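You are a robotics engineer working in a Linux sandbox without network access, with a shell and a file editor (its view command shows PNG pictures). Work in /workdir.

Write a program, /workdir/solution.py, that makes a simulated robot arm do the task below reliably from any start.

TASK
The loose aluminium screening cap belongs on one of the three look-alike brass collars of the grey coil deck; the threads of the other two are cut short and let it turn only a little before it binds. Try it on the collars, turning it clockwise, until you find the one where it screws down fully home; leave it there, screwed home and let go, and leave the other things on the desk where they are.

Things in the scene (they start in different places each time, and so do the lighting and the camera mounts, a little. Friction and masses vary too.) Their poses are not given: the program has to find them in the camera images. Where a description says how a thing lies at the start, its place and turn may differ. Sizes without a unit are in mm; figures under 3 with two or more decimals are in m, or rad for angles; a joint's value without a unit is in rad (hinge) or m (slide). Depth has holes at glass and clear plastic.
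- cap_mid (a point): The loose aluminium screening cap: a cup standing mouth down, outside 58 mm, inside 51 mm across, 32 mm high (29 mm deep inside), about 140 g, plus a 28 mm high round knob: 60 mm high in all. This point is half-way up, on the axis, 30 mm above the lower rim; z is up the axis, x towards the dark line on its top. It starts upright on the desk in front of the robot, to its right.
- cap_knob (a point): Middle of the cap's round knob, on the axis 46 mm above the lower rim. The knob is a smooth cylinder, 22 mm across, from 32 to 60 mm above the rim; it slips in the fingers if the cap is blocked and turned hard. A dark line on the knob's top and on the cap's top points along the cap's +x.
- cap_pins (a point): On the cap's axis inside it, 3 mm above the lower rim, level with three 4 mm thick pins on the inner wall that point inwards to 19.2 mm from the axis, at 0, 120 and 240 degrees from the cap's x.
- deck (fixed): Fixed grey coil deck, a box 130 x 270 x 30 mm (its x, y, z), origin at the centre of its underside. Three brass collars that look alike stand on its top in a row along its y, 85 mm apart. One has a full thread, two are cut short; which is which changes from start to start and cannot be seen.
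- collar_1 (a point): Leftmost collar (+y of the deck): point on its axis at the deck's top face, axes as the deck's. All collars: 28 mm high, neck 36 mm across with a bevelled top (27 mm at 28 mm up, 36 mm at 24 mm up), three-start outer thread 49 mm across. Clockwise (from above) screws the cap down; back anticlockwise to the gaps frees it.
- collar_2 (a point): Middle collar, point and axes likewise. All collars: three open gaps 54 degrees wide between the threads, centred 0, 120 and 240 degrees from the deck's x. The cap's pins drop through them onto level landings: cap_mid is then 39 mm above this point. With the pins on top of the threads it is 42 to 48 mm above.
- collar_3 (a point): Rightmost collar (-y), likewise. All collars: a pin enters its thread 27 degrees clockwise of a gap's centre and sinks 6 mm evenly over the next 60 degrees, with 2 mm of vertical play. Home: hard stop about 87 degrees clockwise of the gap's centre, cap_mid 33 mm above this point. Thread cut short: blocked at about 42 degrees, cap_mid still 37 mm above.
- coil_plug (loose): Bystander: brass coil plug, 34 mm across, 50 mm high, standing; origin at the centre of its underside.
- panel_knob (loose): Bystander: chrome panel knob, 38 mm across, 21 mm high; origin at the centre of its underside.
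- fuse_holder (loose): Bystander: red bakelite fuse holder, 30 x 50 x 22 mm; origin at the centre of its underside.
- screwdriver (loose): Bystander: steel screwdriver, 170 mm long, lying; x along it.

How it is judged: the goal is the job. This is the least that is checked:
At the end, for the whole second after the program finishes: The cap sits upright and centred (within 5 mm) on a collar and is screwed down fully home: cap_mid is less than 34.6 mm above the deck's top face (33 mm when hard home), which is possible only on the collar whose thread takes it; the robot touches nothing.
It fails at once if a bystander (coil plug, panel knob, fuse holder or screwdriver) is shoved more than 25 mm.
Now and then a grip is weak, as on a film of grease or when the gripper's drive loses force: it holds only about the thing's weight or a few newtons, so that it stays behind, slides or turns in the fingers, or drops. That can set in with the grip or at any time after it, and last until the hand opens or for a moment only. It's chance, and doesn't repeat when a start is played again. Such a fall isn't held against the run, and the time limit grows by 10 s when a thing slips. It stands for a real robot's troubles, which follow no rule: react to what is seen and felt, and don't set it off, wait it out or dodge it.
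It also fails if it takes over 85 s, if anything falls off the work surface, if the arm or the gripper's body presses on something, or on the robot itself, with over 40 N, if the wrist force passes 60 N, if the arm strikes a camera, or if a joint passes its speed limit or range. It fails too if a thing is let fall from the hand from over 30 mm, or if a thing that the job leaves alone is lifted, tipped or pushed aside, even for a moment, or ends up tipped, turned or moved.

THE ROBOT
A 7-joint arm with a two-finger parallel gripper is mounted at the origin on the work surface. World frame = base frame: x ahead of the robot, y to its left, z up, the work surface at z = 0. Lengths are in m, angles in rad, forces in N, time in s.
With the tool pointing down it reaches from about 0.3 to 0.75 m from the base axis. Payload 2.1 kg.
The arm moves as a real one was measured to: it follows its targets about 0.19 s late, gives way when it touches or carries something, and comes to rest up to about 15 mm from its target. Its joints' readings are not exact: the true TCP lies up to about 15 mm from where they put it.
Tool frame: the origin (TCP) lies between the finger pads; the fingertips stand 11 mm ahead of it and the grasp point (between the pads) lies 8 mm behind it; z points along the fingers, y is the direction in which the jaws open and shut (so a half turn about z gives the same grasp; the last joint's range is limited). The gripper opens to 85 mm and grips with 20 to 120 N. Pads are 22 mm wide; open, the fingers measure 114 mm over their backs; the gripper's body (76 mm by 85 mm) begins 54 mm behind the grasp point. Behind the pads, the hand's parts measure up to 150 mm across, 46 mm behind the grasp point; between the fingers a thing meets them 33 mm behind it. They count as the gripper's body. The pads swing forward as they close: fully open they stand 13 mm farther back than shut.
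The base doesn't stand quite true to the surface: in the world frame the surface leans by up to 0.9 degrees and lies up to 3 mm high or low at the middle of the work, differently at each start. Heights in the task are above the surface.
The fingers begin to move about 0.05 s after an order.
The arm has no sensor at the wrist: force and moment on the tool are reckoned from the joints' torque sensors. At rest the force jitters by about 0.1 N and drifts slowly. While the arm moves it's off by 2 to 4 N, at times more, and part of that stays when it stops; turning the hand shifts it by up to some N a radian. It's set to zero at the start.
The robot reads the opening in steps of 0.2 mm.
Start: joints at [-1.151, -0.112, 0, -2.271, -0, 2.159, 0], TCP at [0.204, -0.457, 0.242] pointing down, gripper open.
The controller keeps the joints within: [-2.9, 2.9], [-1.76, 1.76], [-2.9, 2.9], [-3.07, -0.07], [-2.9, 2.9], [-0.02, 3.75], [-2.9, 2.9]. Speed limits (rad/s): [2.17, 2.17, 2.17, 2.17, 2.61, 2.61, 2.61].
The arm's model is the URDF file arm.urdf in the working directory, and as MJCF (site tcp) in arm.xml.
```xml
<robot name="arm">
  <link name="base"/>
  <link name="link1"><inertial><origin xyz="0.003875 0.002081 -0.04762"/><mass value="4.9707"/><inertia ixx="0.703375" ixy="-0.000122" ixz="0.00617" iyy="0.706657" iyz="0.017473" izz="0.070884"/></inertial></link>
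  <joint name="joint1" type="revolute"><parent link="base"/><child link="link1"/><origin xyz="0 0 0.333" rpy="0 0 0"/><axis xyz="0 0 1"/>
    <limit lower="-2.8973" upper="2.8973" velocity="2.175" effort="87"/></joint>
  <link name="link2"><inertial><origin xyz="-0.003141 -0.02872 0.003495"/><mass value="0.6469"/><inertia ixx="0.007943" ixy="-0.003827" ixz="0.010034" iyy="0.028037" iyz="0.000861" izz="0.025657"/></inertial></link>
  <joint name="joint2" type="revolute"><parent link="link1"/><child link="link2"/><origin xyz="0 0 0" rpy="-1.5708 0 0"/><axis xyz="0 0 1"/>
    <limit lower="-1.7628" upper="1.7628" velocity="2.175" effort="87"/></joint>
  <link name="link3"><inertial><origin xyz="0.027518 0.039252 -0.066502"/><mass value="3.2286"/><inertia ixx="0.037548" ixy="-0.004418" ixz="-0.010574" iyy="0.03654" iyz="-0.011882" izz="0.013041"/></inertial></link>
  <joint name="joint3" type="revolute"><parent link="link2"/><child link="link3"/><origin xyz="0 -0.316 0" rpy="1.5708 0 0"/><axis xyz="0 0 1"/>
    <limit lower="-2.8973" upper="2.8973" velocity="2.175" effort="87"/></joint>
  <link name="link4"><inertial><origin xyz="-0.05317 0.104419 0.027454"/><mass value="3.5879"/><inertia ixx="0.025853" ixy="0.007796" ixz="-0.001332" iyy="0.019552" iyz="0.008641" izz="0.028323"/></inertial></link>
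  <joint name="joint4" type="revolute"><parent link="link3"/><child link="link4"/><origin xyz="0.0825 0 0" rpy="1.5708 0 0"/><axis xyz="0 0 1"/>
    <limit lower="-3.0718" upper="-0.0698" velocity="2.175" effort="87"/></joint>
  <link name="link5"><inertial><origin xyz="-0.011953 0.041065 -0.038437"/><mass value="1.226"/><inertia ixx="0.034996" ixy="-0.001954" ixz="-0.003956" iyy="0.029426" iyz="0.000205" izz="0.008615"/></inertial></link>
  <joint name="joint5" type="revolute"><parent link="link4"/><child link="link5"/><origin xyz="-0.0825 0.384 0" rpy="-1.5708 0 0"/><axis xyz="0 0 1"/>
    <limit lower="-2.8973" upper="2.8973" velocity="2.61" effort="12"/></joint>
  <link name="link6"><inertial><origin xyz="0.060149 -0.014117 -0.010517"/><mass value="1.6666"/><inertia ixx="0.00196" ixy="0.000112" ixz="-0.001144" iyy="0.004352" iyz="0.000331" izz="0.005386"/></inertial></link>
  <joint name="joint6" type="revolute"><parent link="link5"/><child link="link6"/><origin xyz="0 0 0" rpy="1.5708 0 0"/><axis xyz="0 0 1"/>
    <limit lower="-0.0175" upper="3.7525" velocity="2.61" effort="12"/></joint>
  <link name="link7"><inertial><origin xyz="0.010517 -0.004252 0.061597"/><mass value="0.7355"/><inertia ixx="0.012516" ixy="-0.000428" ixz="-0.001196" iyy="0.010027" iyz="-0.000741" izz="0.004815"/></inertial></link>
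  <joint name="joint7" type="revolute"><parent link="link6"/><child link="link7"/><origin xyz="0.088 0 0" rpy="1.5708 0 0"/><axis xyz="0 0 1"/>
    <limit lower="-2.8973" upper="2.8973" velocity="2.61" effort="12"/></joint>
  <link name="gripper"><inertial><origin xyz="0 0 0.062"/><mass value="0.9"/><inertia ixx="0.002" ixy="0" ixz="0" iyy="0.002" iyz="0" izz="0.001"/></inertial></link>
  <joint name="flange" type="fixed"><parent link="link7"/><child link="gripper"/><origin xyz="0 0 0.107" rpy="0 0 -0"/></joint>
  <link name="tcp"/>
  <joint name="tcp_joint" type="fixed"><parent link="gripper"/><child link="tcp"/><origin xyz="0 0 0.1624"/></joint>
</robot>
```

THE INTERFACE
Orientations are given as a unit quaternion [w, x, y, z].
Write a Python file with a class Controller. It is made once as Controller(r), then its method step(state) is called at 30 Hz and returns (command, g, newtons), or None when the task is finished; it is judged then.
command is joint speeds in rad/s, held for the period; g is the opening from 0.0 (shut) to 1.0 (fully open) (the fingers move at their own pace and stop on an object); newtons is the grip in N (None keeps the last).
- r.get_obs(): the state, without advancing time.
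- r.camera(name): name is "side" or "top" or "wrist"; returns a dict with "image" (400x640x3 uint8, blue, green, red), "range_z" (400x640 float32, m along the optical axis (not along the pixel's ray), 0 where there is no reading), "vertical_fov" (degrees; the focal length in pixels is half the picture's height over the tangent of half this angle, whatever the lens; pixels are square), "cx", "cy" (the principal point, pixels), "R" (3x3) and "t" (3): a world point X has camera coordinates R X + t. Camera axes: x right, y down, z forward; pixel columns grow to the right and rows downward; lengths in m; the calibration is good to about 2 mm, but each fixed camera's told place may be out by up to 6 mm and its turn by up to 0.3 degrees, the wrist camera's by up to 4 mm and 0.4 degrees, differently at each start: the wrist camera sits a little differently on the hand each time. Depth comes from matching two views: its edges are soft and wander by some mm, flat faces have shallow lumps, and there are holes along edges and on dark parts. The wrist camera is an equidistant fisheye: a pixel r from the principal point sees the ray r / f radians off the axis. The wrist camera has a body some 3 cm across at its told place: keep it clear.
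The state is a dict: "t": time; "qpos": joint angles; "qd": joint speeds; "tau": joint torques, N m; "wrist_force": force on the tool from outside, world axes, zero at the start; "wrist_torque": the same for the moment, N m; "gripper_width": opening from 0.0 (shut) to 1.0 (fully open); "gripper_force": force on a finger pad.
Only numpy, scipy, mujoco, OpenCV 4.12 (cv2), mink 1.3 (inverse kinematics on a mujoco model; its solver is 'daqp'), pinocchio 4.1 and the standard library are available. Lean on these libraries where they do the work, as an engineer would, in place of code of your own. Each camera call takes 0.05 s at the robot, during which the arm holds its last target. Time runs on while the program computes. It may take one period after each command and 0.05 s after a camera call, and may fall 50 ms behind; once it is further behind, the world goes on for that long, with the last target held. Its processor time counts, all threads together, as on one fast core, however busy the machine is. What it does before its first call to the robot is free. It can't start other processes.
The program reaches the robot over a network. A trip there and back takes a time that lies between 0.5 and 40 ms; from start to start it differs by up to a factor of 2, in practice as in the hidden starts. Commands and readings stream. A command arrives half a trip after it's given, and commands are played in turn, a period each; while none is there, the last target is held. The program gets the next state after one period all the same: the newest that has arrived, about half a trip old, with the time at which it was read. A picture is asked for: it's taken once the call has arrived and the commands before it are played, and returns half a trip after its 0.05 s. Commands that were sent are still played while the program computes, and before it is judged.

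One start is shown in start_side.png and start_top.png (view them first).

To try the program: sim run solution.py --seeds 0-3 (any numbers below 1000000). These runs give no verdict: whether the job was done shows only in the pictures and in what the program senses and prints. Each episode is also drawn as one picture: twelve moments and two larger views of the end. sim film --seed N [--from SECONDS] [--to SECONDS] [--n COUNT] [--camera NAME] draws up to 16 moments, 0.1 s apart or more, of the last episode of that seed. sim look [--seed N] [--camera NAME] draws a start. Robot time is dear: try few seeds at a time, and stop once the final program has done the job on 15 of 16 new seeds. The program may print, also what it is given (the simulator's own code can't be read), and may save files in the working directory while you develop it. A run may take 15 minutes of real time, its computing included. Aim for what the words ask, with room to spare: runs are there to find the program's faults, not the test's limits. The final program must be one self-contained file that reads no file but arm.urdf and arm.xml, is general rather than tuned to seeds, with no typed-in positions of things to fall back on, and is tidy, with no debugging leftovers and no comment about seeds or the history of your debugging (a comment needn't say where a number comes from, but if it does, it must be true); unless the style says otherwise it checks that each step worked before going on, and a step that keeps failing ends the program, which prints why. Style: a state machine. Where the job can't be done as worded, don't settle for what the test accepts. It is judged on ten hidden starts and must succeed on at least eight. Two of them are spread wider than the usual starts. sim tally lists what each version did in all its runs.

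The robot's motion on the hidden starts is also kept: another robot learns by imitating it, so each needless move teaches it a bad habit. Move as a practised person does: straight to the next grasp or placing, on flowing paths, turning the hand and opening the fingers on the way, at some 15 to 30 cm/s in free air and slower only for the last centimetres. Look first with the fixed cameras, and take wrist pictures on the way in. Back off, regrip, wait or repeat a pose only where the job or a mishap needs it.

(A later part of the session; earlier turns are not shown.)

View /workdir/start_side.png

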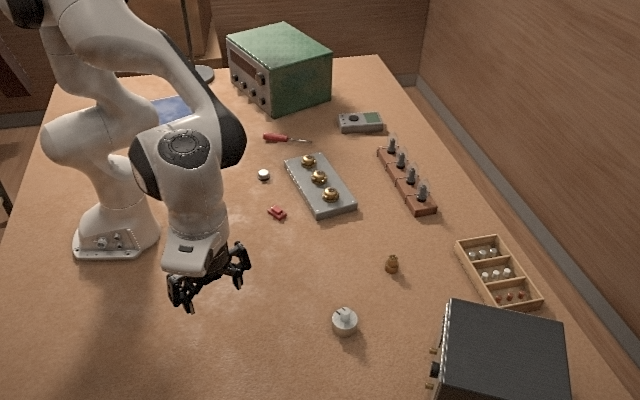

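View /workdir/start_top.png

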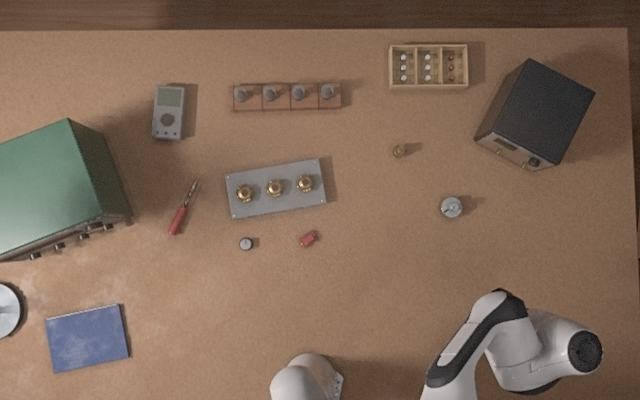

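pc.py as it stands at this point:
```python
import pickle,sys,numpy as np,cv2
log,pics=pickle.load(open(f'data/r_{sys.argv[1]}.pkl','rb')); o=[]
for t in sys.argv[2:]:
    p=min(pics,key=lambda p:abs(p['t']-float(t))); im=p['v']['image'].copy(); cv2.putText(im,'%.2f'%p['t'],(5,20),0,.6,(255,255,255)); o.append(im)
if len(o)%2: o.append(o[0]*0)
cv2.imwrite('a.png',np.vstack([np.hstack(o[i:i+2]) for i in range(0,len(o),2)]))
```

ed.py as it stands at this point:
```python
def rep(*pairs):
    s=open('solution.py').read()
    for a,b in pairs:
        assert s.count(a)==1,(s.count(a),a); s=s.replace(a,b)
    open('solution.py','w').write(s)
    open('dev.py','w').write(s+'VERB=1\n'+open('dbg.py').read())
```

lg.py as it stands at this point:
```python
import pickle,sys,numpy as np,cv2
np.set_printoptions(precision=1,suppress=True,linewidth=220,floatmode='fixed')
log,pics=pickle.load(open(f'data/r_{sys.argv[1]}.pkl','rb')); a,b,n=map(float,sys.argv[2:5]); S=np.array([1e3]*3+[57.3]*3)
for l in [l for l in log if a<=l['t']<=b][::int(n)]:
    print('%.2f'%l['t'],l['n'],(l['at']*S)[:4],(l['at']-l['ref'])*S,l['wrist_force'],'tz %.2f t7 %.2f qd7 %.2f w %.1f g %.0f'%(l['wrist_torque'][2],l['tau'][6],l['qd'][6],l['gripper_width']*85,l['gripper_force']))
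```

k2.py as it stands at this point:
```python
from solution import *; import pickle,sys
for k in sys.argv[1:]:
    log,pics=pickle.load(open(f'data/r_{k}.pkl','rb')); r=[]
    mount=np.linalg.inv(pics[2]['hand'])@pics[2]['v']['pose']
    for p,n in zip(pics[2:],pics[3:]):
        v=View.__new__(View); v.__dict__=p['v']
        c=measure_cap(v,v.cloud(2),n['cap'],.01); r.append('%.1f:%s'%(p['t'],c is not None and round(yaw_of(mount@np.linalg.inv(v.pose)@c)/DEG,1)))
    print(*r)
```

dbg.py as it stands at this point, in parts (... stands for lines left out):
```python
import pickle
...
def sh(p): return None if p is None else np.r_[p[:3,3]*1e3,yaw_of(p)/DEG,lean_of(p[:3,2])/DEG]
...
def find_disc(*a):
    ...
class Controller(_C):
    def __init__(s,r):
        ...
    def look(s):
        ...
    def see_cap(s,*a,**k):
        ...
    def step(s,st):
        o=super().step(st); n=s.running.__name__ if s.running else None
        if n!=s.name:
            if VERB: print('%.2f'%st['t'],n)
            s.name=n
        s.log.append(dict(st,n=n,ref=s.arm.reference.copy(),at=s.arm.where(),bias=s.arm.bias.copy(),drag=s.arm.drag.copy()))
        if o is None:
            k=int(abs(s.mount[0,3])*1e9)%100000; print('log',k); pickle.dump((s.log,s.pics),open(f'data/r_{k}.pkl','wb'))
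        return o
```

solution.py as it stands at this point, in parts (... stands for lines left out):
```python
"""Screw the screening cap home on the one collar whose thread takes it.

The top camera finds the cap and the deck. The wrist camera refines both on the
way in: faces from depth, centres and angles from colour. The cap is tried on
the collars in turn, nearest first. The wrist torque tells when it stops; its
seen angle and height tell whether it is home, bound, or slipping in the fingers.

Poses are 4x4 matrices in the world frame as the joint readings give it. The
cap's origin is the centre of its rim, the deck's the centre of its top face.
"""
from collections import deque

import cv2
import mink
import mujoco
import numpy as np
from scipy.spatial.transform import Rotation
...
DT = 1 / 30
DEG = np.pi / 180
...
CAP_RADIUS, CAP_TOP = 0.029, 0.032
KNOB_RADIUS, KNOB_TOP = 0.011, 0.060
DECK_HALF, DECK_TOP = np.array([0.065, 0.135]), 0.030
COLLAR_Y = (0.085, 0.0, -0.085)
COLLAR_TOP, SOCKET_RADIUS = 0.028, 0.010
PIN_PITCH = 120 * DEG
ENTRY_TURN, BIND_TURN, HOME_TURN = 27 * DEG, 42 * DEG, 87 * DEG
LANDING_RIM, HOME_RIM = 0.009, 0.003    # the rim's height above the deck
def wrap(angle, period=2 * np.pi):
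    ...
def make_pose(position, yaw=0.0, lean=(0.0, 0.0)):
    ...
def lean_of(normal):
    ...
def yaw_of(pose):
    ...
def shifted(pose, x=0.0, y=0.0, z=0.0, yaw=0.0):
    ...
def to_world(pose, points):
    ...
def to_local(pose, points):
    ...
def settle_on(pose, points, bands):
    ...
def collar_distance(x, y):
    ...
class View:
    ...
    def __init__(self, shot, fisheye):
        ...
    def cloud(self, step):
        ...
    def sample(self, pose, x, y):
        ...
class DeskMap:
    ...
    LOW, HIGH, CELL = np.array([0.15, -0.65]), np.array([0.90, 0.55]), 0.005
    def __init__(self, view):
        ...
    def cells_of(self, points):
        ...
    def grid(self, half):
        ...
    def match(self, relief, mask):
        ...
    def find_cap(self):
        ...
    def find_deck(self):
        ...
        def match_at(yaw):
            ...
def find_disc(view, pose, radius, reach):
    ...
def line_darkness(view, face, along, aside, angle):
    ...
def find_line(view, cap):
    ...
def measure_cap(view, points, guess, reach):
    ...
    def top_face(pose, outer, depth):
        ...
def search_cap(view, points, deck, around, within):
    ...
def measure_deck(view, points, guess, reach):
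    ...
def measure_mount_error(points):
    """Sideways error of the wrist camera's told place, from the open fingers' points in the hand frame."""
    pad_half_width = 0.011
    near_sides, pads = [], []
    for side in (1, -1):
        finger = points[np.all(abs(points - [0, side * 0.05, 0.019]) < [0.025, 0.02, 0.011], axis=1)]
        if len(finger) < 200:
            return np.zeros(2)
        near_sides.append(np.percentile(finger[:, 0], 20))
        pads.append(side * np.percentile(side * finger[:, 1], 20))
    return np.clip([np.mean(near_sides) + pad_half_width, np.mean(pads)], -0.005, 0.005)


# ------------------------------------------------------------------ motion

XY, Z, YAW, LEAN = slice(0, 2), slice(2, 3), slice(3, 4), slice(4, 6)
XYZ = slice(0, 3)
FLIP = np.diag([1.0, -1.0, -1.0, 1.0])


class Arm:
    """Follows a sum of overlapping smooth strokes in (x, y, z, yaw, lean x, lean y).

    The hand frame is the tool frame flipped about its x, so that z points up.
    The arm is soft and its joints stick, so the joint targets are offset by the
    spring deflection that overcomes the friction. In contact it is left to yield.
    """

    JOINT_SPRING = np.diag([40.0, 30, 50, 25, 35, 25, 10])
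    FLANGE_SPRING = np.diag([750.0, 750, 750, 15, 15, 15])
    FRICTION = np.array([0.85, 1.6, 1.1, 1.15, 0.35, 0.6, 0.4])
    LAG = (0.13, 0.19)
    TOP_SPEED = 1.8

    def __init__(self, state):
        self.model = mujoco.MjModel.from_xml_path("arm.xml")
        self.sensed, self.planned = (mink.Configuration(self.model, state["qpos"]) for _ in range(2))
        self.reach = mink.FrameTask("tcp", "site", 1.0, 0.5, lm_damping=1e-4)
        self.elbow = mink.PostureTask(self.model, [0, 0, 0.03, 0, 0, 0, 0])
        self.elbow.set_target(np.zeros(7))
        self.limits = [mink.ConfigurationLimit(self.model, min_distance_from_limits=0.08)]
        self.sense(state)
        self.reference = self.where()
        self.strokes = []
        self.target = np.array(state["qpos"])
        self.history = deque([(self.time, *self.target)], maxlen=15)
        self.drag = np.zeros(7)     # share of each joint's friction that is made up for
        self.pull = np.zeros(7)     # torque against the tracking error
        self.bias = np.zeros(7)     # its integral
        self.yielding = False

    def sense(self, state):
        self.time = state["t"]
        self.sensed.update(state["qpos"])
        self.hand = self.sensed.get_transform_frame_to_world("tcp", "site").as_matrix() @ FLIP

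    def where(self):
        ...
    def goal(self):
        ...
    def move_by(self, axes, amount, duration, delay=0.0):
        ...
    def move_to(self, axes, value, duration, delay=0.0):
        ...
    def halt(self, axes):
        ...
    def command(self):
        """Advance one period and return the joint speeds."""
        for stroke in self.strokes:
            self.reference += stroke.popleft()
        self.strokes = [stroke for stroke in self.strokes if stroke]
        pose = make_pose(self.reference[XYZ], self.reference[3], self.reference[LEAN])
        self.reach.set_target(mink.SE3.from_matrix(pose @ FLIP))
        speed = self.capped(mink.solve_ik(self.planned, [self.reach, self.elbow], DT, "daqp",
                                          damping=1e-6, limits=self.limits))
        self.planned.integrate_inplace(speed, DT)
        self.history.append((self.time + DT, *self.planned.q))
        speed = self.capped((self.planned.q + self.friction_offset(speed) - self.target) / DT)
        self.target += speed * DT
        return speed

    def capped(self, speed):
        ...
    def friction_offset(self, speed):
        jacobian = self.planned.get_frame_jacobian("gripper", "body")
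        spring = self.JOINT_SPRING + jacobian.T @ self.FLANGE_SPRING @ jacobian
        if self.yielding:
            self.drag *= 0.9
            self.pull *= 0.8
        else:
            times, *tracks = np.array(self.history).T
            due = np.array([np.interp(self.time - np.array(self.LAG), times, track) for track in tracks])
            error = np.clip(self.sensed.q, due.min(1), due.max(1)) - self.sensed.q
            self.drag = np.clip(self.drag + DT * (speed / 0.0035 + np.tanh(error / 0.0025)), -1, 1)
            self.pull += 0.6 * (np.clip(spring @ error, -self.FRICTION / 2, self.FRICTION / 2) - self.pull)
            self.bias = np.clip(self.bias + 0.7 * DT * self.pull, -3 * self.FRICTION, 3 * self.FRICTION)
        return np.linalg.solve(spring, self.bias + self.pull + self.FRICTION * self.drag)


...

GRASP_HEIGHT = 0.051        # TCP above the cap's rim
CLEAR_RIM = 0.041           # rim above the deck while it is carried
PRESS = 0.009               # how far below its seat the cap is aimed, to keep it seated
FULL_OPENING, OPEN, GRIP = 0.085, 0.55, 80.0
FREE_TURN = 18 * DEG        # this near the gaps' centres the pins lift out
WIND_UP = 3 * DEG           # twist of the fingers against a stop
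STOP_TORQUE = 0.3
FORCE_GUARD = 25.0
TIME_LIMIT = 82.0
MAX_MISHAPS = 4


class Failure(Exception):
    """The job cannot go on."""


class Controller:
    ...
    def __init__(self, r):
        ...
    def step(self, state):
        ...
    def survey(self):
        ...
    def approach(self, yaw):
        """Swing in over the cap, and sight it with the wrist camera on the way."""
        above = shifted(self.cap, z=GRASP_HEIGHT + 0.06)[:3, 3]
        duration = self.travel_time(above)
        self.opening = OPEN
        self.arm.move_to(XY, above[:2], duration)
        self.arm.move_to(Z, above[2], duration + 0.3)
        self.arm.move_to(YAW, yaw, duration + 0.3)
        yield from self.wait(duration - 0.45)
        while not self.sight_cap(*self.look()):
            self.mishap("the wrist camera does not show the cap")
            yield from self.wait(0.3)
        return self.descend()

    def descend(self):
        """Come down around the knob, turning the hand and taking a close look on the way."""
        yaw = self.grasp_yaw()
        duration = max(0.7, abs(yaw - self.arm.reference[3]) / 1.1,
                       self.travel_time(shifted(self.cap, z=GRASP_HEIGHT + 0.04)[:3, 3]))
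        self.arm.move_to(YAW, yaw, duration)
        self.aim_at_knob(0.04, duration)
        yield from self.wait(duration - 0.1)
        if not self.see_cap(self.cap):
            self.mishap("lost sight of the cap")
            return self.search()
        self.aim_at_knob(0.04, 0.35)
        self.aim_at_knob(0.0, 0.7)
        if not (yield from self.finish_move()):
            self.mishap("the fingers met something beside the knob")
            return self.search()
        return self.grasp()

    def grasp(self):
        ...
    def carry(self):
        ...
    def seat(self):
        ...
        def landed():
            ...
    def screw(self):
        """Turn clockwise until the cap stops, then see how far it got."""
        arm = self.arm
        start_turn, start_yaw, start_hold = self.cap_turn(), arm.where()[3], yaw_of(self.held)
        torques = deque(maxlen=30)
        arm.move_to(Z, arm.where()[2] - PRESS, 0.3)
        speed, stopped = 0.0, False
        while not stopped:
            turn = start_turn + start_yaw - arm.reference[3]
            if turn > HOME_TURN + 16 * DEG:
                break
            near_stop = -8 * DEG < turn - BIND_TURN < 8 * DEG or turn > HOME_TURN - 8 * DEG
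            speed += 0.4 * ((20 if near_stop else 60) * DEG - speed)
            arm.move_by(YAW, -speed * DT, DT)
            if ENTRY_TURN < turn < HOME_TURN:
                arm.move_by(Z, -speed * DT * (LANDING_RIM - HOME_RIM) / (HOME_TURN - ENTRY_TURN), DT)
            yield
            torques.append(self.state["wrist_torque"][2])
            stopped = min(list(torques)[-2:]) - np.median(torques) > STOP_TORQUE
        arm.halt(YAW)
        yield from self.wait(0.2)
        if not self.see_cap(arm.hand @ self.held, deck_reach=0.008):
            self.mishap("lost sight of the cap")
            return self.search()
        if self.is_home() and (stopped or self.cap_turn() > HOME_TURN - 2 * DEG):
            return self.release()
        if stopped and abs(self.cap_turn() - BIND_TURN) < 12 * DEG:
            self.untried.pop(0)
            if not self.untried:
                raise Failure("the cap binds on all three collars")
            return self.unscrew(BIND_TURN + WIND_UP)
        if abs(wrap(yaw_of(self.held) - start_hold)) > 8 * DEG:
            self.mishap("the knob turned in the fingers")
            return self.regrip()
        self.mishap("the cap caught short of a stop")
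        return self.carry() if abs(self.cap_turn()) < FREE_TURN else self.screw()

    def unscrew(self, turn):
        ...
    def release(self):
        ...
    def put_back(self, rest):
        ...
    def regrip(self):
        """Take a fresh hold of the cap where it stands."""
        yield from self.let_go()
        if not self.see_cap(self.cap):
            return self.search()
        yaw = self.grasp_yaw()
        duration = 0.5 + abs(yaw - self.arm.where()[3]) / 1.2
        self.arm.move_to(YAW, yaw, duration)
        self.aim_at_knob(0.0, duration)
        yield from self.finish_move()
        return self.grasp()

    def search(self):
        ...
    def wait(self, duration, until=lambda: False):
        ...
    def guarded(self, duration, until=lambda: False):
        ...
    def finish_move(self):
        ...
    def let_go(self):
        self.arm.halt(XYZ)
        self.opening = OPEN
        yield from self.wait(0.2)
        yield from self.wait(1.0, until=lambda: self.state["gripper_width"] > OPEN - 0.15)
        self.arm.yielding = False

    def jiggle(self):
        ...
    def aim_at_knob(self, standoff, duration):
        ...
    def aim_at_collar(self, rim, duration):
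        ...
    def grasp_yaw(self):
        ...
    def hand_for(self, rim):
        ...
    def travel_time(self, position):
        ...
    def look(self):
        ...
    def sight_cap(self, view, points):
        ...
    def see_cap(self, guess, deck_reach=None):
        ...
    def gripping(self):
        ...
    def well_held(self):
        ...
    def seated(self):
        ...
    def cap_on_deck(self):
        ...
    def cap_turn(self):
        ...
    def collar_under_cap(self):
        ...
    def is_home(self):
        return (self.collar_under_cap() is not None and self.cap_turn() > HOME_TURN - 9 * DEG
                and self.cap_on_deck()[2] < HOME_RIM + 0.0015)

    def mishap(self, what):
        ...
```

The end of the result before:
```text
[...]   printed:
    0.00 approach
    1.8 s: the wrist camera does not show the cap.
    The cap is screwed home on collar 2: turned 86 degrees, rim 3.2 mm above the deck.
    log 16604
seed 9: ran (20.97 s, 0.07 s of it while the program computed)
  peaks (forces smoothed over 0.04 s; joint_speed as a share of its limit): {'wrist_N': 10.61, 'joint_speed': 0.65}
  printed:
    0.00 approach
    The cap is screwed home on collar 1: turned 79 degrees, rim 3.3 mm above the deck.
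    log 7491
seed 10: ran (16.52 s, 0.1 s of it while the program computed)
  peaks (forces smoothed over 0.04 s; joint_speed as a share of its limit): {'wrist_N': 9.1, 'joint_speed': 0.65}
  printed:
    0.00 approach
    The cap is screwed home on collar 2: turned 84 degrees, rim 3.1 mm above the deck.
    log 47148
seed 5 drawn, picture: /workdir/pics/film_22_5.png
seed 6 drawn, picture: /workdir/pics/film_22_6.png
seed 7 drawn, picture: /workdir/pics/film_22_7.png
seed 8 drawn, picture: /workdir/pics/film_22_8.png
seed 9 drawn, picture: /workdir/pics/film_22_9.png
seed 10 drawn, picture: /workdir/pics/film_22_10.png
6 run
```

```bash
cd /workdir; sed -n '/^seed 6: /,/^seed 7: /p' o.txt | cut -c1-190; sed -n '/^seed 9: /,/^seed 10: /p' o.txt | tail -9| cut -c1-190
cat > tq.py <<'E'
import pickle,sys,numpy as np,cv2,itertools
im=np.full((1000,1300,3),255,'u1'); i=0
for k in sys.argv[1:]:
    log,_=pickle.load(open(f'data/r_{k}.pkl','rb'))
    for n,g in itertools.groupby(log,key=lambda l:l['n']):
        if n!='screw': continue
        g=list(g); a=np.array([(g[0]['at'][3]-l['at'][3])*57.3 for l in g]); x0,y0=20+(i%3)*430,150+(i//3)*190; i+=1
        cv2.line(im,(x0,y0),(x0+400,y0),(0,0,0)); cv2.line(im,(x0,y0-45),(x0+400,y0-45),(200,200,200)); cv2.putText(im,'%s %.1f'%(k,g[0]['t']),(x0,y0-110),0,.5,(0,0,0))
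        for d in (27,42,87): cv2.line(im,(x0+4*d,y0),(x0+4*d,y0-100),(200,200,200))
        for f,c in ((lambda l:l['wrist_torque'][2],(0,0,255)),(lambda l:l['tau'][6],(255,150,0))):
            z=np.array([f(l) for l in g]); z-=np.median(z); cv2.polylines(im,[np.c_[x0+a*4,y0-np.clip(z,-.3,1)*150].astype('i4')],False,c)
cv2.imwrite('b.png',im)
E
python tq.py 14257 50444 57544 16604 7491 47148; python pc.py 16604 1.8 2.2
```

View /workdir/b.png

View /workdir/a.png

```text
seed 6: ran (18.28 s, 0.2 s of it while the program computed)
  peaks (forces smoothed over 0.04 s; joint_speed as a share of its limit): {'wrist_N': 11.74, 'joint_speed': 0.47}
  printed:
    0.00 approach
    1.82 descend
       2.50 see True held [  7.5   1.  -99.5 117.6  -0.7  -0.1] rel [ -91.3 -226.6  -28.5] turn 38.6 deck [612.9  10.6  38.4  -4.    0.    0.5] 0.75 0.75 0.51
    3.45 grasp
       3.82 see True held [ -1.7   0.2 -48.7 115.9  -0.   -0.8] rel [ -89.7 -225.9  -28.5] turn 37.5 deck [612.9  10.6  38.4  -4.    0.    0.5] 0.48 0.48 0.46
    3.82 carry
       4.50 see True held [ -1.9   0.3 -48.8 115.9  -0.1  -0.2] rel [ -86.7 -226.6   21.1] turn 37.5 deck [612.9  10.6  38.4  -4.    0.    0.5] 0.39 0.39 0.43
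       5.06 see True held [ -1.9   0.4 -48.8 115.8   0.   -0.1] rel [ -76.9 -200.4   49.8] turn 32.3 deck [607.1  11.5  36.3  -1.9  -1.4  -0.1] 0.48 0.75 0.83 0.45 0.45 0.42
       5.54 see True held [ -1.6   0.4 -48.9 116.3  -0.   -0.4] rel [ -29.6 -119.2   49.7] turn 10.7 deck [610.6  10.4  38.4  -1.9  -1.3  -0.3] 0.75 0.89 0.19 0.44 0.44 0.42
    5.54 seat
       6.66 see True held [ -1.9   0.7 -48.7 116.4  -0.   -0.2] rel [  0.5 -84.8   8.7] turn -0.3 deck [611.4  11.3  38.8  -1.9  -1.2  -0.5] 0.77 0.92 0.00 0.42 0.42 0.41
    6.66 screw
       7.58 see True held [ -1.9   0.3 -48.8 115.5   0.   -0.3] rel [  1.1 -84.7   8.6] turn 30.2 deck [611.5  11.5  38.8  -1.9  -1.2  -0.4] 0.80 0.92 0.00 0.37 0.38 0.43
    7.58 unscrew
       8.60 see True held [ -1.4   0.6 -48.7 116.2   0.   -0.6] rel [  1.4 -84.4   8.8] turn -11.8 deck [611.6  11.2  39.1  -1.9  -1.1  -0.5] 0.67 0.89 0.00 0.42 0.43 0.44
    8.60 carry
       9.08 see True held [ -1.6   0.7 -48.8 116.3   0.1  -0.3] rel [  1.3 -85.   18.5] turn -15.1 deck [611.6  11.2  39.1  -1.9  -1.1  -0.5] 0.44 0.44 0.42
       9.50 see True held [ -1.6   0.5 -48.9 116.5   0.2   0. ] rel [  3.4 -75.2  45. ] turn -13.5 deck [612.4  10.1  39.3  -2.   -1.2  -0.6] 0.83 0.92 0.17 0.41 0.42 0.40
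       9.86 see True held [ -1.6   0.6 -48.8 116.6  -0.   -0.3] rel [ -1.5 -28.1  41.1] turn -5.8 deck [614.4  11.   40.5  -1.9  -1.1  -0.6] 0.89 0.24 0.86 0.38 0.38 0.39
    9.86 seat
       10.91 see True held [ -1.7   0.9 -48.6 116.1   0.4  -0.5] rel [1.  0.2 8.8] turn 0.2 deck [614.9  12.2  40.7  -1.9  -1.   -0.6] 0.89 0.00 0.86 0.41 0.42 0.41
    10.91 screw
       12.32 see True held [ -1.7  -0.1 -48.8 115.7   0.1  -0.1] rel [ 0.6 -0.8  7. ] turn 45.4 deck [615.   12.7  40.8  -1.9  -1.1  -0.5] 0.92 0.07 0.24 0.33 0.34 0.54
    12.32 unscrew
       13.34 see True held [ -2.1   0.7 -48.9 115.9   0.    0.2] rel [0.9 0.4 8.8] turn 3.8 deck [614.9  12.2  40.8  -1.9  -1.   -0.6] 0.91 0.02 0.86 0.42 0.42 0.42
    13.34 carry
       13.83 see True held [ -1.5   0.6 -48.8 116.3   0.1  -0.4] rel [ 1.1 -0.1 17.9] turn 0.3 deck [614.9  12.2  40.8  -1.9  -1.   -0.6] 0.43 0.43 0.37
       14.25 see True held [ -1.6   0.6 -48.8 116.4   0.4  -0.6] rel [ 1.3  9.1 45.4] turn -0.4 deck [615.8  11.2  41.2  -2.   -1.1  -0.6] 0.90 0.19 0.86 0.44 0.45 0.39
       14.60 see True held [ -1.5   0.5 -48.8 116.4   0.1  -0.4] rel [-3.3 56.2 41.8] turn -0.4 deck [617.6  12.   42.2  -2.1  -1.   -0.7] 0.25 0.83 0.84 0.38 0.39 0.37
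    14.60 seat
       15.69 see True held [ -1.9   0.7 -48.8 115.8   0.1  -0.1] rel [ 0.2 84.7  8.7] turn 0.4 deck [618.   13.2  42.2  -2.2  -0.9  -0.7] 0.01 0.85 0.82 0.40 0.41 0.43
    15.69 screw
       16.84 see True held [ -1.8   0.6 -48.8 116.1   0.1  -0.3] rel [ 0.8 85.3  7.7] turn 38.4 deck [618.   13.2  42.4  -2.2  -0.9  -0.7] 0.03 0.36 0.55 0.33 0.34 0.54
    Stopped in state 'screw': the cap binds on all three collars.
    16.84 None
    log 14257
seed 7: ran (12.22 s, 0.05 s of it while the program computed)
       15.82 see True held [ -0.5   0.4 -48.2  -5.    0.    0.3] rel [ 0.8 84.4  8.8] turn 0.6 deck [ 550.4 -121.2   37.2    9.6   -1.3   -0.1] 0.01 0.88 0.75 0.27 0.27 0.30
    15.82 screw
       18.48 see True held [ -1.    0.9 -48.3  -4.7   0.3   0.5] rel [ 1.4 86.   3.1] turn 88.8 deck [ 550.4 -121.2   36.9    9.6   -1.    -0.5] 0.11 0.03 0.00 0.31 0.31 0.31
    18.48 release
       19.62 see True held [  -3.5    1.4 -112.6    4.     0.9    0.6] rel [-0.2 86.   3.3] turn 79.4 deck [ 551.5 -122.5   37.3    9.6   -1.2   -0.3] 0.16 0.75 0.00 0.54 0.55 0.34
    The cap is screwed home on collar 1: turned 79 degrees, rim 3.3 mm above the deck.
    19.62 None
    log 7491
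seed 10: ran (16.52 s, 0.1 s of it while the program computed)
```

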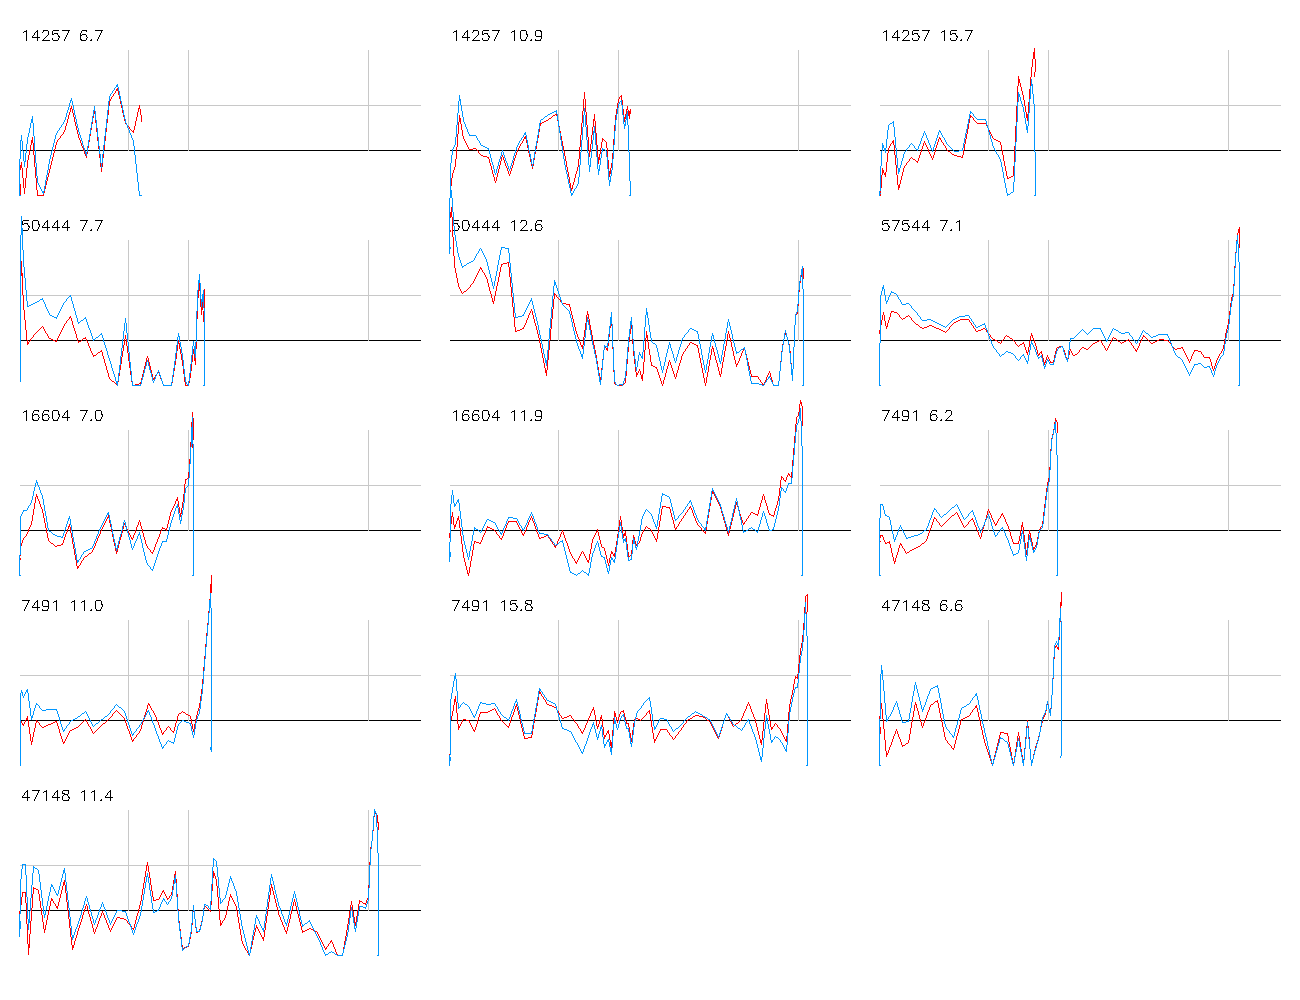

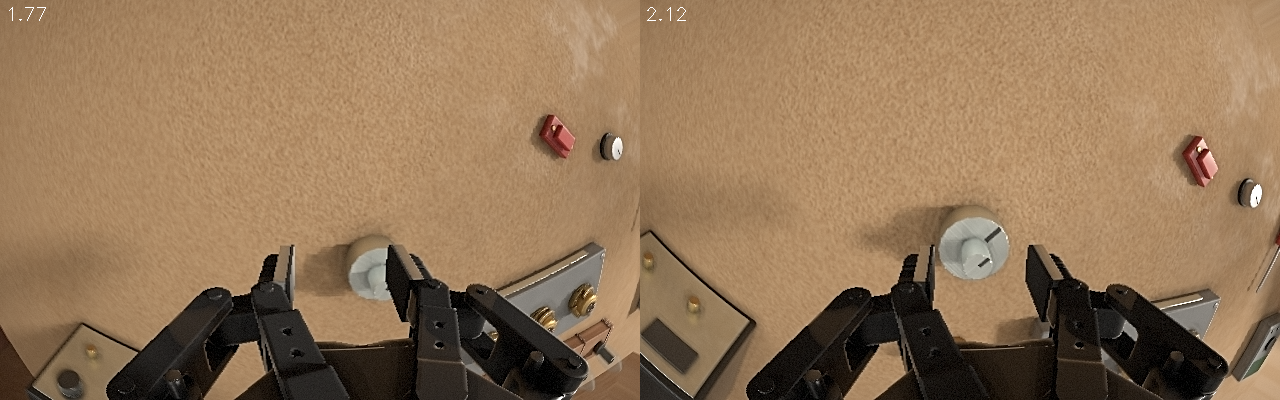

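```bash
cd /workdir; sed -i 's/drag=s.arm.drag.copy())/drag=s.arm.drag.copy(),target=s.arm.target.copy())/' dbg.py
python - <<'E'
s=open('solution.py').read().replace('STOP_TORQUE = 0.3','STOP_TORQUE = 9').replace('turn > HOME_TURN + 16 * DEG','turn > 75 * DEG').replace('(20 if near_stop else 60)','32').replace('MAX_MISHAPS = 4','MAX_MISHAPS = 1')
open('probe.py','w').write(s+'VERB=1\n'+open('dbg.py').read())
E
sim run probe.py --seeds 4-5 > o2.txt; grep -B3 log o2.txt | cut -c1-150
cat > tq.py <<'E'
import pickle,sys,numpy as np,cv2,itertools
im=np.full((1200,1300,3),255,'u1'); i=0
for k in sys.argv[1:]:
    log,_=pickle.load(open(f'data/r_{k}.pkl','rb'))
    f=log[0]['ref'][3]
    for a,b,c in zip(log,log[1:],log[2:]):
        f+=(a['ref'][3]-f)*(1-np.exp(-(c['t']-b['t'])/.113)); c['o']=25*(c['at'][3]-f)-1.54*c['qd'][6]
    for n,g in itertools.groupby(log,key=lambda l:l['n']):
        if n!='screw': continue
        g=list(g); a=np.array([(g[0]['at'][3]-l['at'][3])*57.3 for l in g]); x0,y0=20+(i%3)*430,190+(i//3)*230; i+=1
        cv2.line(im,(x0,y0),(x0+400,y0),(0,0,0)); cv2.putText(im,'%s %.1f'%(k,g[0]['t']),(x0,y0-160),0,.5,(0,0,0))
        for h in (40,80,120): cv2.line(im,(x0,y0-h),(x0+400,y0-h),(200,200,200))
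        for d in (27,42,87): cv2.line(im,(x0+4*d,y0),(x0+4*d,y0-100),(200,200,200))
        z=np.array([l['wrist_torque'][2] for l in g]); z-=np.median(z[:30])
        for z,c in ((z,(0,0,255)),(np.array([l['o'] for l in g]),(255,100,0))): cv2.polylines(im,[np.c_[x0+a*4,y0-np.clip(z,-.5,2.3)*80].astype('i4')],False,c)
cv2.imwrite('b.png',im)
E
python tq.py $(awk '/ log /{print $2}' o2.txt) 14257 50444 57544 16604 7491 47148
```

View /workdir/b.png

```text
       9.81 see True held [ -6.8   0.3 -48.2 140.6   0.1   0.7] rel [  0.  -84.7   7.5] turn 43.4 deck [615.9 135.6  33.  -10.3  -1.2  -0.6] 0.15 0.91
    Stopped in state 'screw': the knob turned in the fingers (1 times).
    9.81 None
    log 32866
--
       10.37 see True held [ -6.4   0.6 -47.8 138.8   0.3   0.9] rel [ -0.9 -85.5   7.6] turn 44.2 deck [621.7 159.6  33.6  -3.8  -0.1  -1.2] 0.15 0.9
    Stopped in state 'screw': the knob turned in the fingers (1 times).
    10.37 None
    log 42545
```

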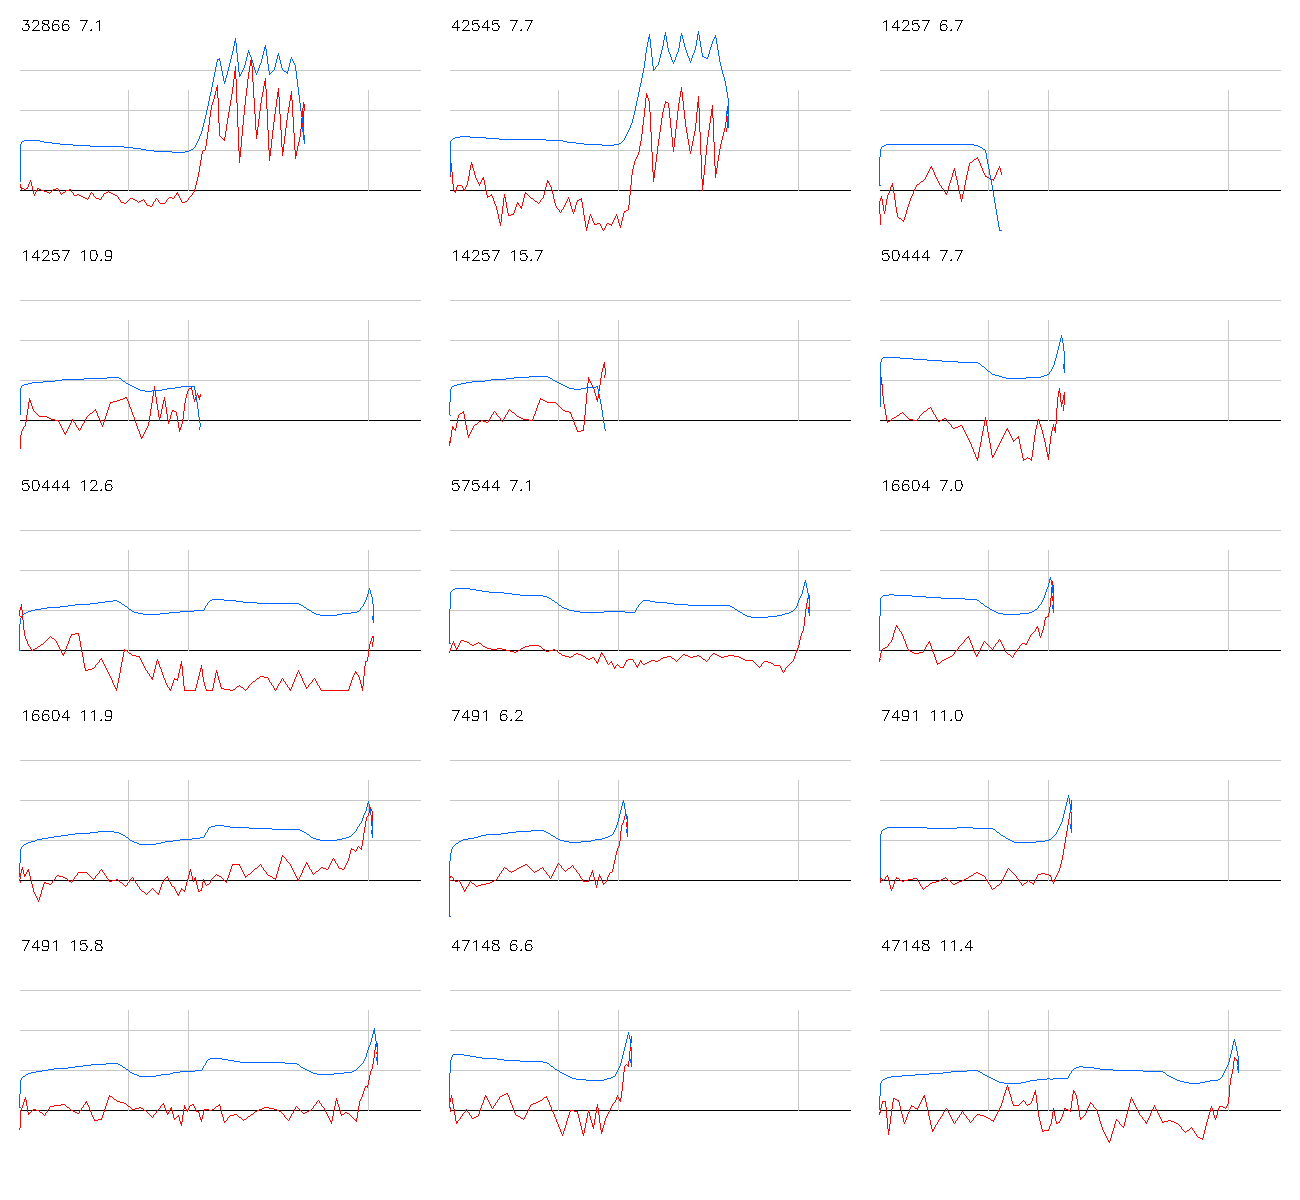

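```bash
cd /workdir; python - <<'E'
from ed import rep
rep(('''The wrist torque tells when it stops; its
seen angle''','''The load on the last joint tells when it stops;
its seen angle'''),
('''    TOP_SPEED = 1.8
''','''    TARGET_SMOOTHING, WRIST_DAMPING = 0.113, 1.8
    TOP_SPEED = 1.8
'''),
('''        self.sense(state)
        self.reference = self.where()
        self.strokes = []
        self.target = np.array(state["qpos"])
''','''        self.time = state["t"]
        self.target = self.last_target = self.acting_target = np.array(state["qpos"])
        self.sense(state)
        self.reference = self.where()
        self.strokes = []
'''),
('''        self.time = state["t"]
        self.sensed.update(state["qpos"])
        self.hand = self.sensed.get_transform_frame_to_world("tcp", "site").as_matrix() @ FLIP
''','''        elapsed, self.time = state["t"] - self.time, state["t"]
        self.sensed.update(state["qpos"])
        self.hand = self.sensed.get_transform_frame_to_world("tcp", "site").as_matrix() @ FLIP
        jacobian = self.sensed.get_frame_jacobian("gripper", "body")
        self.spring = self.JOINT_SPRING + jacobian.T @ self.FLANGE_SPRING @ jacobian

        # The last joint's load, from how far it trails its target: steadier than the torque reading.
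        blend = 1 - np.exp(-elapsed / self.TARGET_SMOOTHING)
        self.acting_target = self.acting_target + blend * (self.last_target - self.acting_target)
        self.twist = self.spring[6] @ (self.acting_target - self.sensed.q) - self.WRIST_DAMPING * state["qd"][6]
'''),
('        self.target += speed * DT\n','        self.last_target, self.target = self.target, self.target + speed * DT\n'),
('''        jacobian = self.planned.get_frame_jacobian("gripper", "body")
        spring = self.JOINT_SPRING + jacobian.T @ self.FLANGE_SPRING @ jacobian
''',''),
('np.clip(spring @ error','np.clip(self.spring @ error'),('solve(spring,','solve(self.spring,'),
('        torques = deque(maxlen=30)\n','        twists = deque([Arm.FRICTION[6]] * 30, maxlen=30)\n'),
('''            torques.append(self.state["wrist_torque"][2])
            stopped = min(list(torques)[-2:]) - np.median(torques) > STOP_TORQUE
''','''            twists.append(arm.twist)
            stopped = min(twists[-1], twists[-2]) - np.median(twists) > STOP_TORQUE
'''),
('if self.is_home() and (stopped or self.cap_turn() > HOME_TURN - 2 * DEG):','if stopped and self.is_home():'),
('HOME_TURN - 9 * DEG','HOME_TURN - 15 * DEG'),('HOME_RIM + 0.0015','HOME_RIM + 0.0012'),
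('''        self.opening = OPEN
        self.arm.move_to(XY, above''','''        self.arm.move_to(XY, above'''),
('''        yaw = self.grasp_yaw()
        duration = max(0.7''','''        self.opening = OPEN
        yaw = self.grasp_yaw()
        duration = max(0.7'''),
('self.wait(duration - 0.45)','self.wait(duration - 0.35)'),
('''show the cap")
            yield from self.wait(0.3)''','''show the cap")
            yield from self.wait(0.2)'''),
)
E
sed -i 's/target=s.arm.target.copy()/twist=s.arm.twist/' dbg.py
cat > inj.py <<'E'
_D=Controller
class Controller(_D):
    def step(s,st):
        o=super().step(st)
        if o is None: return o
        if not hasattr(s,'cnt'): s.cnt={}; s.prev=None; s.weak=None
        if s.running is not s.prev: s.prev=s.running; s.t0=st['t']; s.cnt[s.name]=s.cnt.get(s.name,0)+1
        for f in list(FAULTS):
            if f[0]==s.name and f[1]==s.cnt[s.name] and st['t']-s.t0>=f[2]: FAULTS.remove(f); s.weak=st['t']+f[3]; print('INJECT',f,st['t'])
        if s.weak and (o[1]>0 or st['t']>s.weak): s.weak=None
        return (o[0],.275,o[2]) if s.weak else o
E
cat > inj.sh <<'E'
(cat dev.py; echo "FAULTS=$2"; cat inj.py) > devi.py; sim run devi.py --seeds $1 > i_$1.txt; grep -v ' see True' i_$1.txt | cut -c1-170 | awk '/^    [0-9.]+ [a-zN_]+$/{printf "%s %s,",$1,$2;next}{print}'
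E
bash inj.sh 6 "[('carry',1,0,.9),('screw',1,.3,9),('unscrew',1,0,9)]"; bash inj.sh 7 "[('carry',1,1.0,.4)]";  bash inj.sh 8 "[('carry',2,1.0,.4)]"
```

```text
seed 6: ran (28.69 s, 0.11 s of it while the program computed)
  peaks (forces smoothed over 0.04 s; joint_speed as a share of its limit): {'wrist_N': 9.2, 'joint_speed': 0.47}
  printed:
0.00 approach,1.86 descend,3.46 grasp,3.83 carry,    INJECT ('carry', 1, 0, 0.9) 3.825
       4.51 see False held [ -1.2   0.2 -46.9 115.5   0.1  -0.6] rel [ -90.4 -225.4  -28.8] turn 38.1 deck [613.5  10.6  38.8  -4.    0.    0.5]
    4.9 s: the cap left the fingers.
4.87 search,6.13 descend,7.80 grasp,8.17 carry,9.89 seat,10.97 screw,    INJECT ('screw', 1, 0.3, 9) 11.3
    14.1 s: the knob turned in the fingers.
14.13 regrip,16.00 grasp,16.37 screw,17.45 unscrew,    INJECT ('unscrew', 1, 0, 9) 17.45
    18.5 s: the cap did not turn back to the gaps.
18.48 regrip,19.84 grasp,20.21 unscrew,21.20 carry,22.45 seat,23.44 screw,26.12 release,    The cap is screwed home on collar 2: turned 87 degrees, rim 3.1 mm above the deck.
27.27 None,    log 14257
seed 6 drawn, picture: /workdir/pics/film_25_6.png
1 run
seed 7: ran (17.2 s, 0.07 s of it while the program computed)
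  peaks (forces smoothed over 0.04 s; joint_speed as a share of its limit): {'wrist_N': 9.1, 'joint_speed': 0.4}
  printed:
0.00 approach,1.71 descend,3.31 grasp,3.67 carry,    INJECT ('carry', 1, 1.0, 0.4) 4.6833
       5.12 see False held [  -0.7    0.3  -48.8 -125.8   -0.3   -0.1] rel [  -8.3 -361.6   18.5] turn 6.6 deck [583.7 -24.2  32.3  -6.3  -0.8  -0.9] 0.36 0.64 0.87
    5.3 s: the cap left the fingers.
5.30 search,6.57 descend,8.47 grasp,8.83 carry,10.93 seat,12.04 screw,14.70 release,    The cap is screwed home on collar 3: turned 84 degrees, rim 3.2 mm above the deck.
15.85 None,    log 1162
seed 7 drawn, picture: /workdir/pics/film_26_7.png
1 run
seed 8: ran (22.84 s, 0.23 s of it while the program computed)
  peaks (forces smoothed over 0.04 s; joint_speed as a share of its limit): {'wrist_N': 10.29, 'joint_speed': 0.65}
  printed:
0.00 approach,1.92 descend,3.52 grasp,3.89 carry,5.75 seat,6.88 screw,8.37 unscrew,9.39 carry,    INJECT ('carry', 2, 1.0, 0.4) 10.4083
       10.68 see False held [  1.6   0.6 -47.  115.2   0.6  -1.3] rel [  3.7 -78.   43.2] turn -0.1 deck [654.3 -26.9  36.8   9.5  -1.1  -0.7] 0.89 0.89 0.43
10.68 seat,    11.0 s: the cap left the fingers.
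11.03 search,12.33 descend,13.93 grasp,14.30 carry,15.36 seat,17.57 screw,20.26 release,    The cap is screwed home on collar 2: turned 86 degrees, rim 3.3 mm above the deck.
21.42 None,    log 94184
seed 8 drawn, picture: /workdir/pics/film_27_8.png
1 run
```

View /workdir/pics/film_27_8.png

```bash
cd /workdir; grep -A16 '11.03 search' i_8.txt | cut -c1-180; python lg.py 94184 15.3 17.6 4
```

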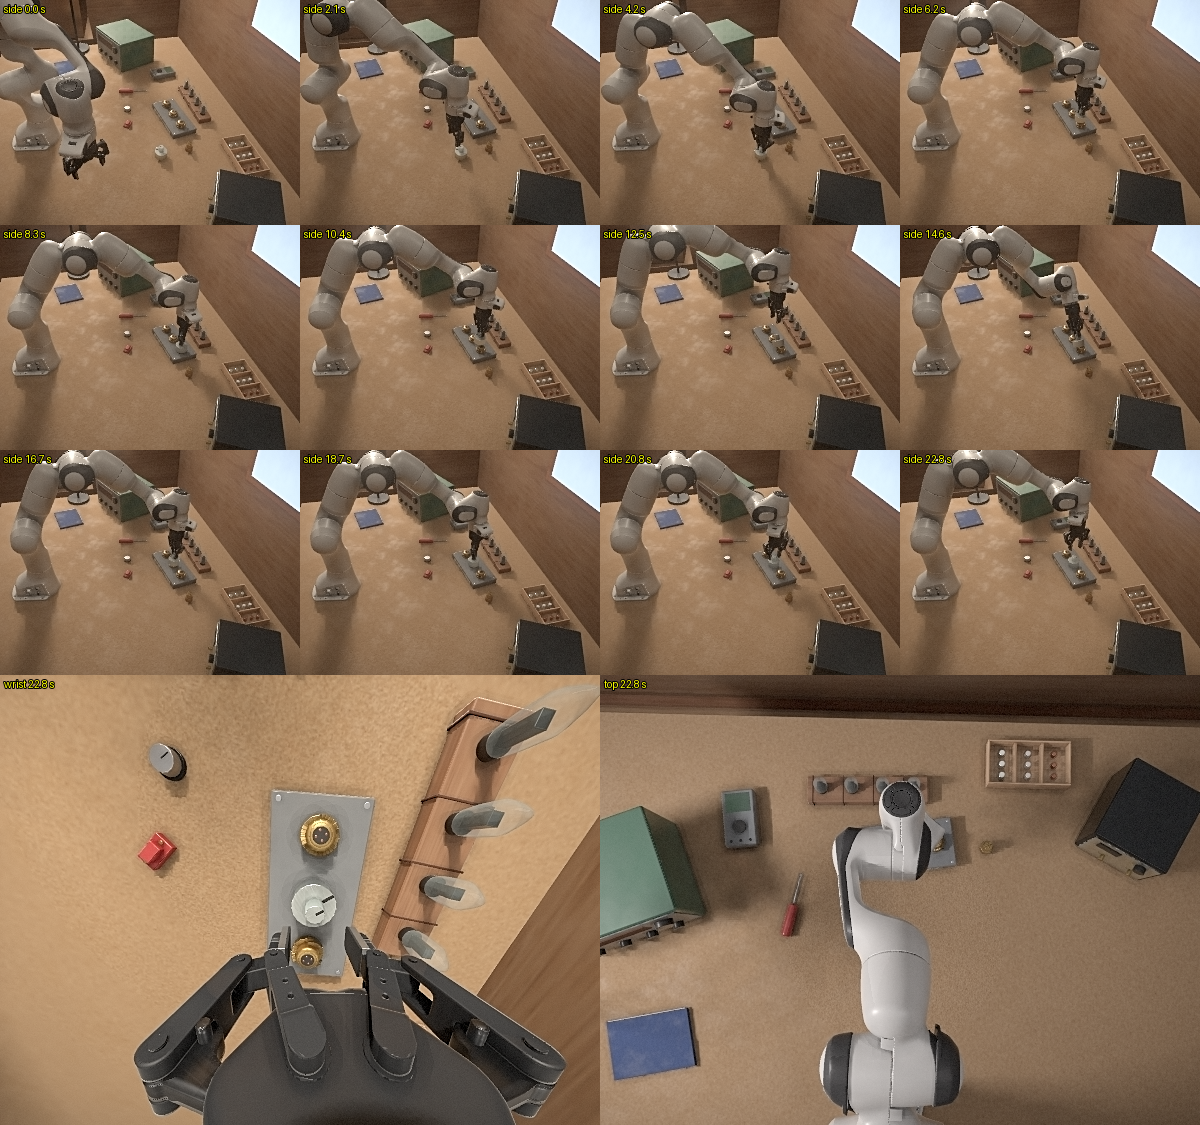

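```text
    11.03 search
    12.33 descend
       12.98 see True held [   0.6  -14.5 -107.2  117.3  -12.7    2. ] rel [ -2.  -63.9  17.1] turn -4.9 deck [655.1 -28.5  37.4   9.2  -1.2  -0.8] 0.65 0.66 0.47
    13.93 grasp
       14.30 see True held [ -0.3   1.2 -49.1 115.5   1.2  -0.5] rel [ -0.1 -63.2  16.6] turn -4.2 deck [655.1 -28.5  37.4   9.2  -1.2  -0.8] 0.45 0.45 0.39
    14.30 carry
       14.75 see True held [  0.1   1.3 -49.  117.4   1.4  -0.9] rel [ -0.  -65.   23.7] turn -6.7 deck [655.1 -28.5  37.4   9.2  -1.2  -0.8] 0.44 0.44 0.34
       15.07 see True held [  0.1   1.1 -49.  117.1   1.   -0.9] rel [  1.6 -61.4  40.5] turn -5.6 deck [655.5 -23.3  38.2   9.5  -0.8  -0.6] 0.93 0.91 0.13 0.42 0.42 0.35
       15.36 see True held [  0.1   1.2 -49.  117.1   1.2  -1.1] rel [ -0.4 -33.3  41.5] turn -2.5 deck [655.3 -24.5  37.8   9.4  -0.9  -0.6] 0.92 0.44 0.92 0.39 0.39 0.37
    15.36 seat
       17.57 see True held [  0.    1.1 -49.1 117.2   0.9  -1. ] rel [0.2 1.2 9.2] turn -0.5 deck [654.8 -25.8  37.    9.6  -1.   -0.7] 0.91 0.03 0.91 0.41 0.40 0.37
    17.57 screw
       20.26 see True held [ -0.    0.9 -49.  117.8   1.2  -1. ] rel [ 0.1 -0.7  3.8] turn 88.7 deck [655.1 -25.8  37.    9.6  -1.2  -0.9] 0.91 0.17 0.09 0.37 0.38 0.45
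    20.26 release
       21.42 see True held [  -2.8    2.8 -113.1  119.8    1.7    0.6] rel [0.  0.4 3.3] turn 85.7 deck [655.8 -27.9  37.3   9.4  -1.3  -0.9] 0.94 0.13 0.89 0.72 0.73 0.46
    The cap is screwed home on collar 2: turned 86 degrees, rim 3.3 mm above the deck.
    21.42 None
15.32 carry [659.5 -44.2 126.1  15.1] [  3.9 -17.8  -5.2   2.4 -15.6  -2.5] [ 4.4  1.3 -1.6] tz -0.19 t7 -0.71 qd7 -1.01 w 19.2 g 78
15.51 seat [655.7 -34.2 130.1  13.4] [  0.4 -11.7  -0.9   1.1  -6.6  -0.8] [ 3.6  2.1 -1.1] tz -0.33 t7 -0.57 qd7 -0.81 w 19.2 g 78
15.64 seat [655.6 -31.8 132.4  12.7] [ 0.4 -9.0  4.9  0.4 -2.0 -0.3] [ 3.3 -0.1 -2.4] tz -0.18 t7 -0.46 qd7 -0.30 w 19.2 g 78
15.78 seat [655.2 -30.2 131.0  12.5] [ 0.0 -7.0 10.1  0.2 -0.8 -0.1] [ 5.2  1.4 -1.0] tz -0.29 t7 -0.32 qd7 -0.00 w 19.2 g 78
15.91 seat [654.9 -28.7 125.5  12.6] [-0.4 -5.4 12.6  0.3 -0.8  0.1] [ 5.5  2.3 -1.7] tz -0.37 t7 -0.16 qd7 -0.00 w 19.2 g 78
16.04 seat [655.4 -28.2 117.6  12.7] [ 0.0 -4.8 13.6  0.4 -0.7 -0.0] [ 3.8  0.7 -1.0] tz -0.20 t7 0.14 qd7 0.00 w 19.2 g 78
16.18 seat [654.8 -27.9 108.5  12.7] [-0.7 -4.3 13.0  0.4 -0.7  0.0] [ 3.3  2.8 -0.2] tz -0.27 t7 0.17 qd7 0.02 w 19.2 g 78
16.31 seat [655.3 -26.8 105.0  12.6] [-0.2 -3.2 15.8  0.3 -0.6 -0.1] [0.9 0.9 8.3] tz -0.14 t7 0.29 qd7 0.02 w 19.2 g 79
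16.44 seat [655.3 -26.7 104.8  12.5] [-0.3 -3.0 18.0  0.2 -0.6 -0.1] [ 0.9  2.0 10.7] tz -0.22 t7 0.21 qd7 0.00 w 19.2 g 80
16.57 seat [655.3 -26.7 104.7  12.5] [-0.3 -3.0 17.9  0.2 -0.6 -0.1] [ 1.2  2.3 11.2] tz -0.24 t7 0.11 qd7 -0.00 w 19.2 g 80
16.71 seat [655.3 -26.7 104.7  12.5] [-0.3 -3.0 17.9  0.2 -0.6 -0.1] [ 1.2  2.4 11.2] tz -0.26 t7 -0.02 qd7 0.00 w 19.2 g 80
16.84 seat [655.3 -26.7 104.7  12.5] [-1.8 -5.1 17.9  0.2 -0.6 -0.1] [ 1.1  2.2 11.1] tz -0.24 t7 -0.10 qd7 -0.00 w 19.2 g 80
16.98 seat [655.3 -26.6 104.7  12.5] [-3.5 -9.2 17.9  0.2 -0.6 -0.1] [ 1.0  0.8 10.7] tz -0.20 t7 -0.06 qd7 -0.00 w 19.2 g 80
17.11 seat [655.4 -25.7 104.7  12.6] [ 2.1 -8.9 17.9  0.3 -0.6 -0.2] [5.6 2.4 1.6] tz -0.37 t7 -0.12 qd7 0.00 w 19.2 g 78
17.24 seat [654.7 -22.8  98.1  12.9] [ 5.3 -2.0 11.3  0.6 -0.6  0.1] [ 7.0 -0.7  0.1] tz -0.25 t7 -0.01 qd7 -0.00 w 19.2 g 78
17.38 seat [655.0 -22.9  95.3  12.9] [ 2.6 -0.0  8.5  0.6 -0.6 -0.0] [4.8 0.7 4.6] tz -0.29 t7 -0.14 qd7 -0.00 w 19.2 g 79
17.51 seat [655.0 -23.0  95.3  12.9] [ 0.4 -0.1  8.5  0.6 -0.6 -0.0] [4.8 1.6 4.4] tz -0.29 t7 -0.18 qd7 0.00 w 19.2 g 79
```

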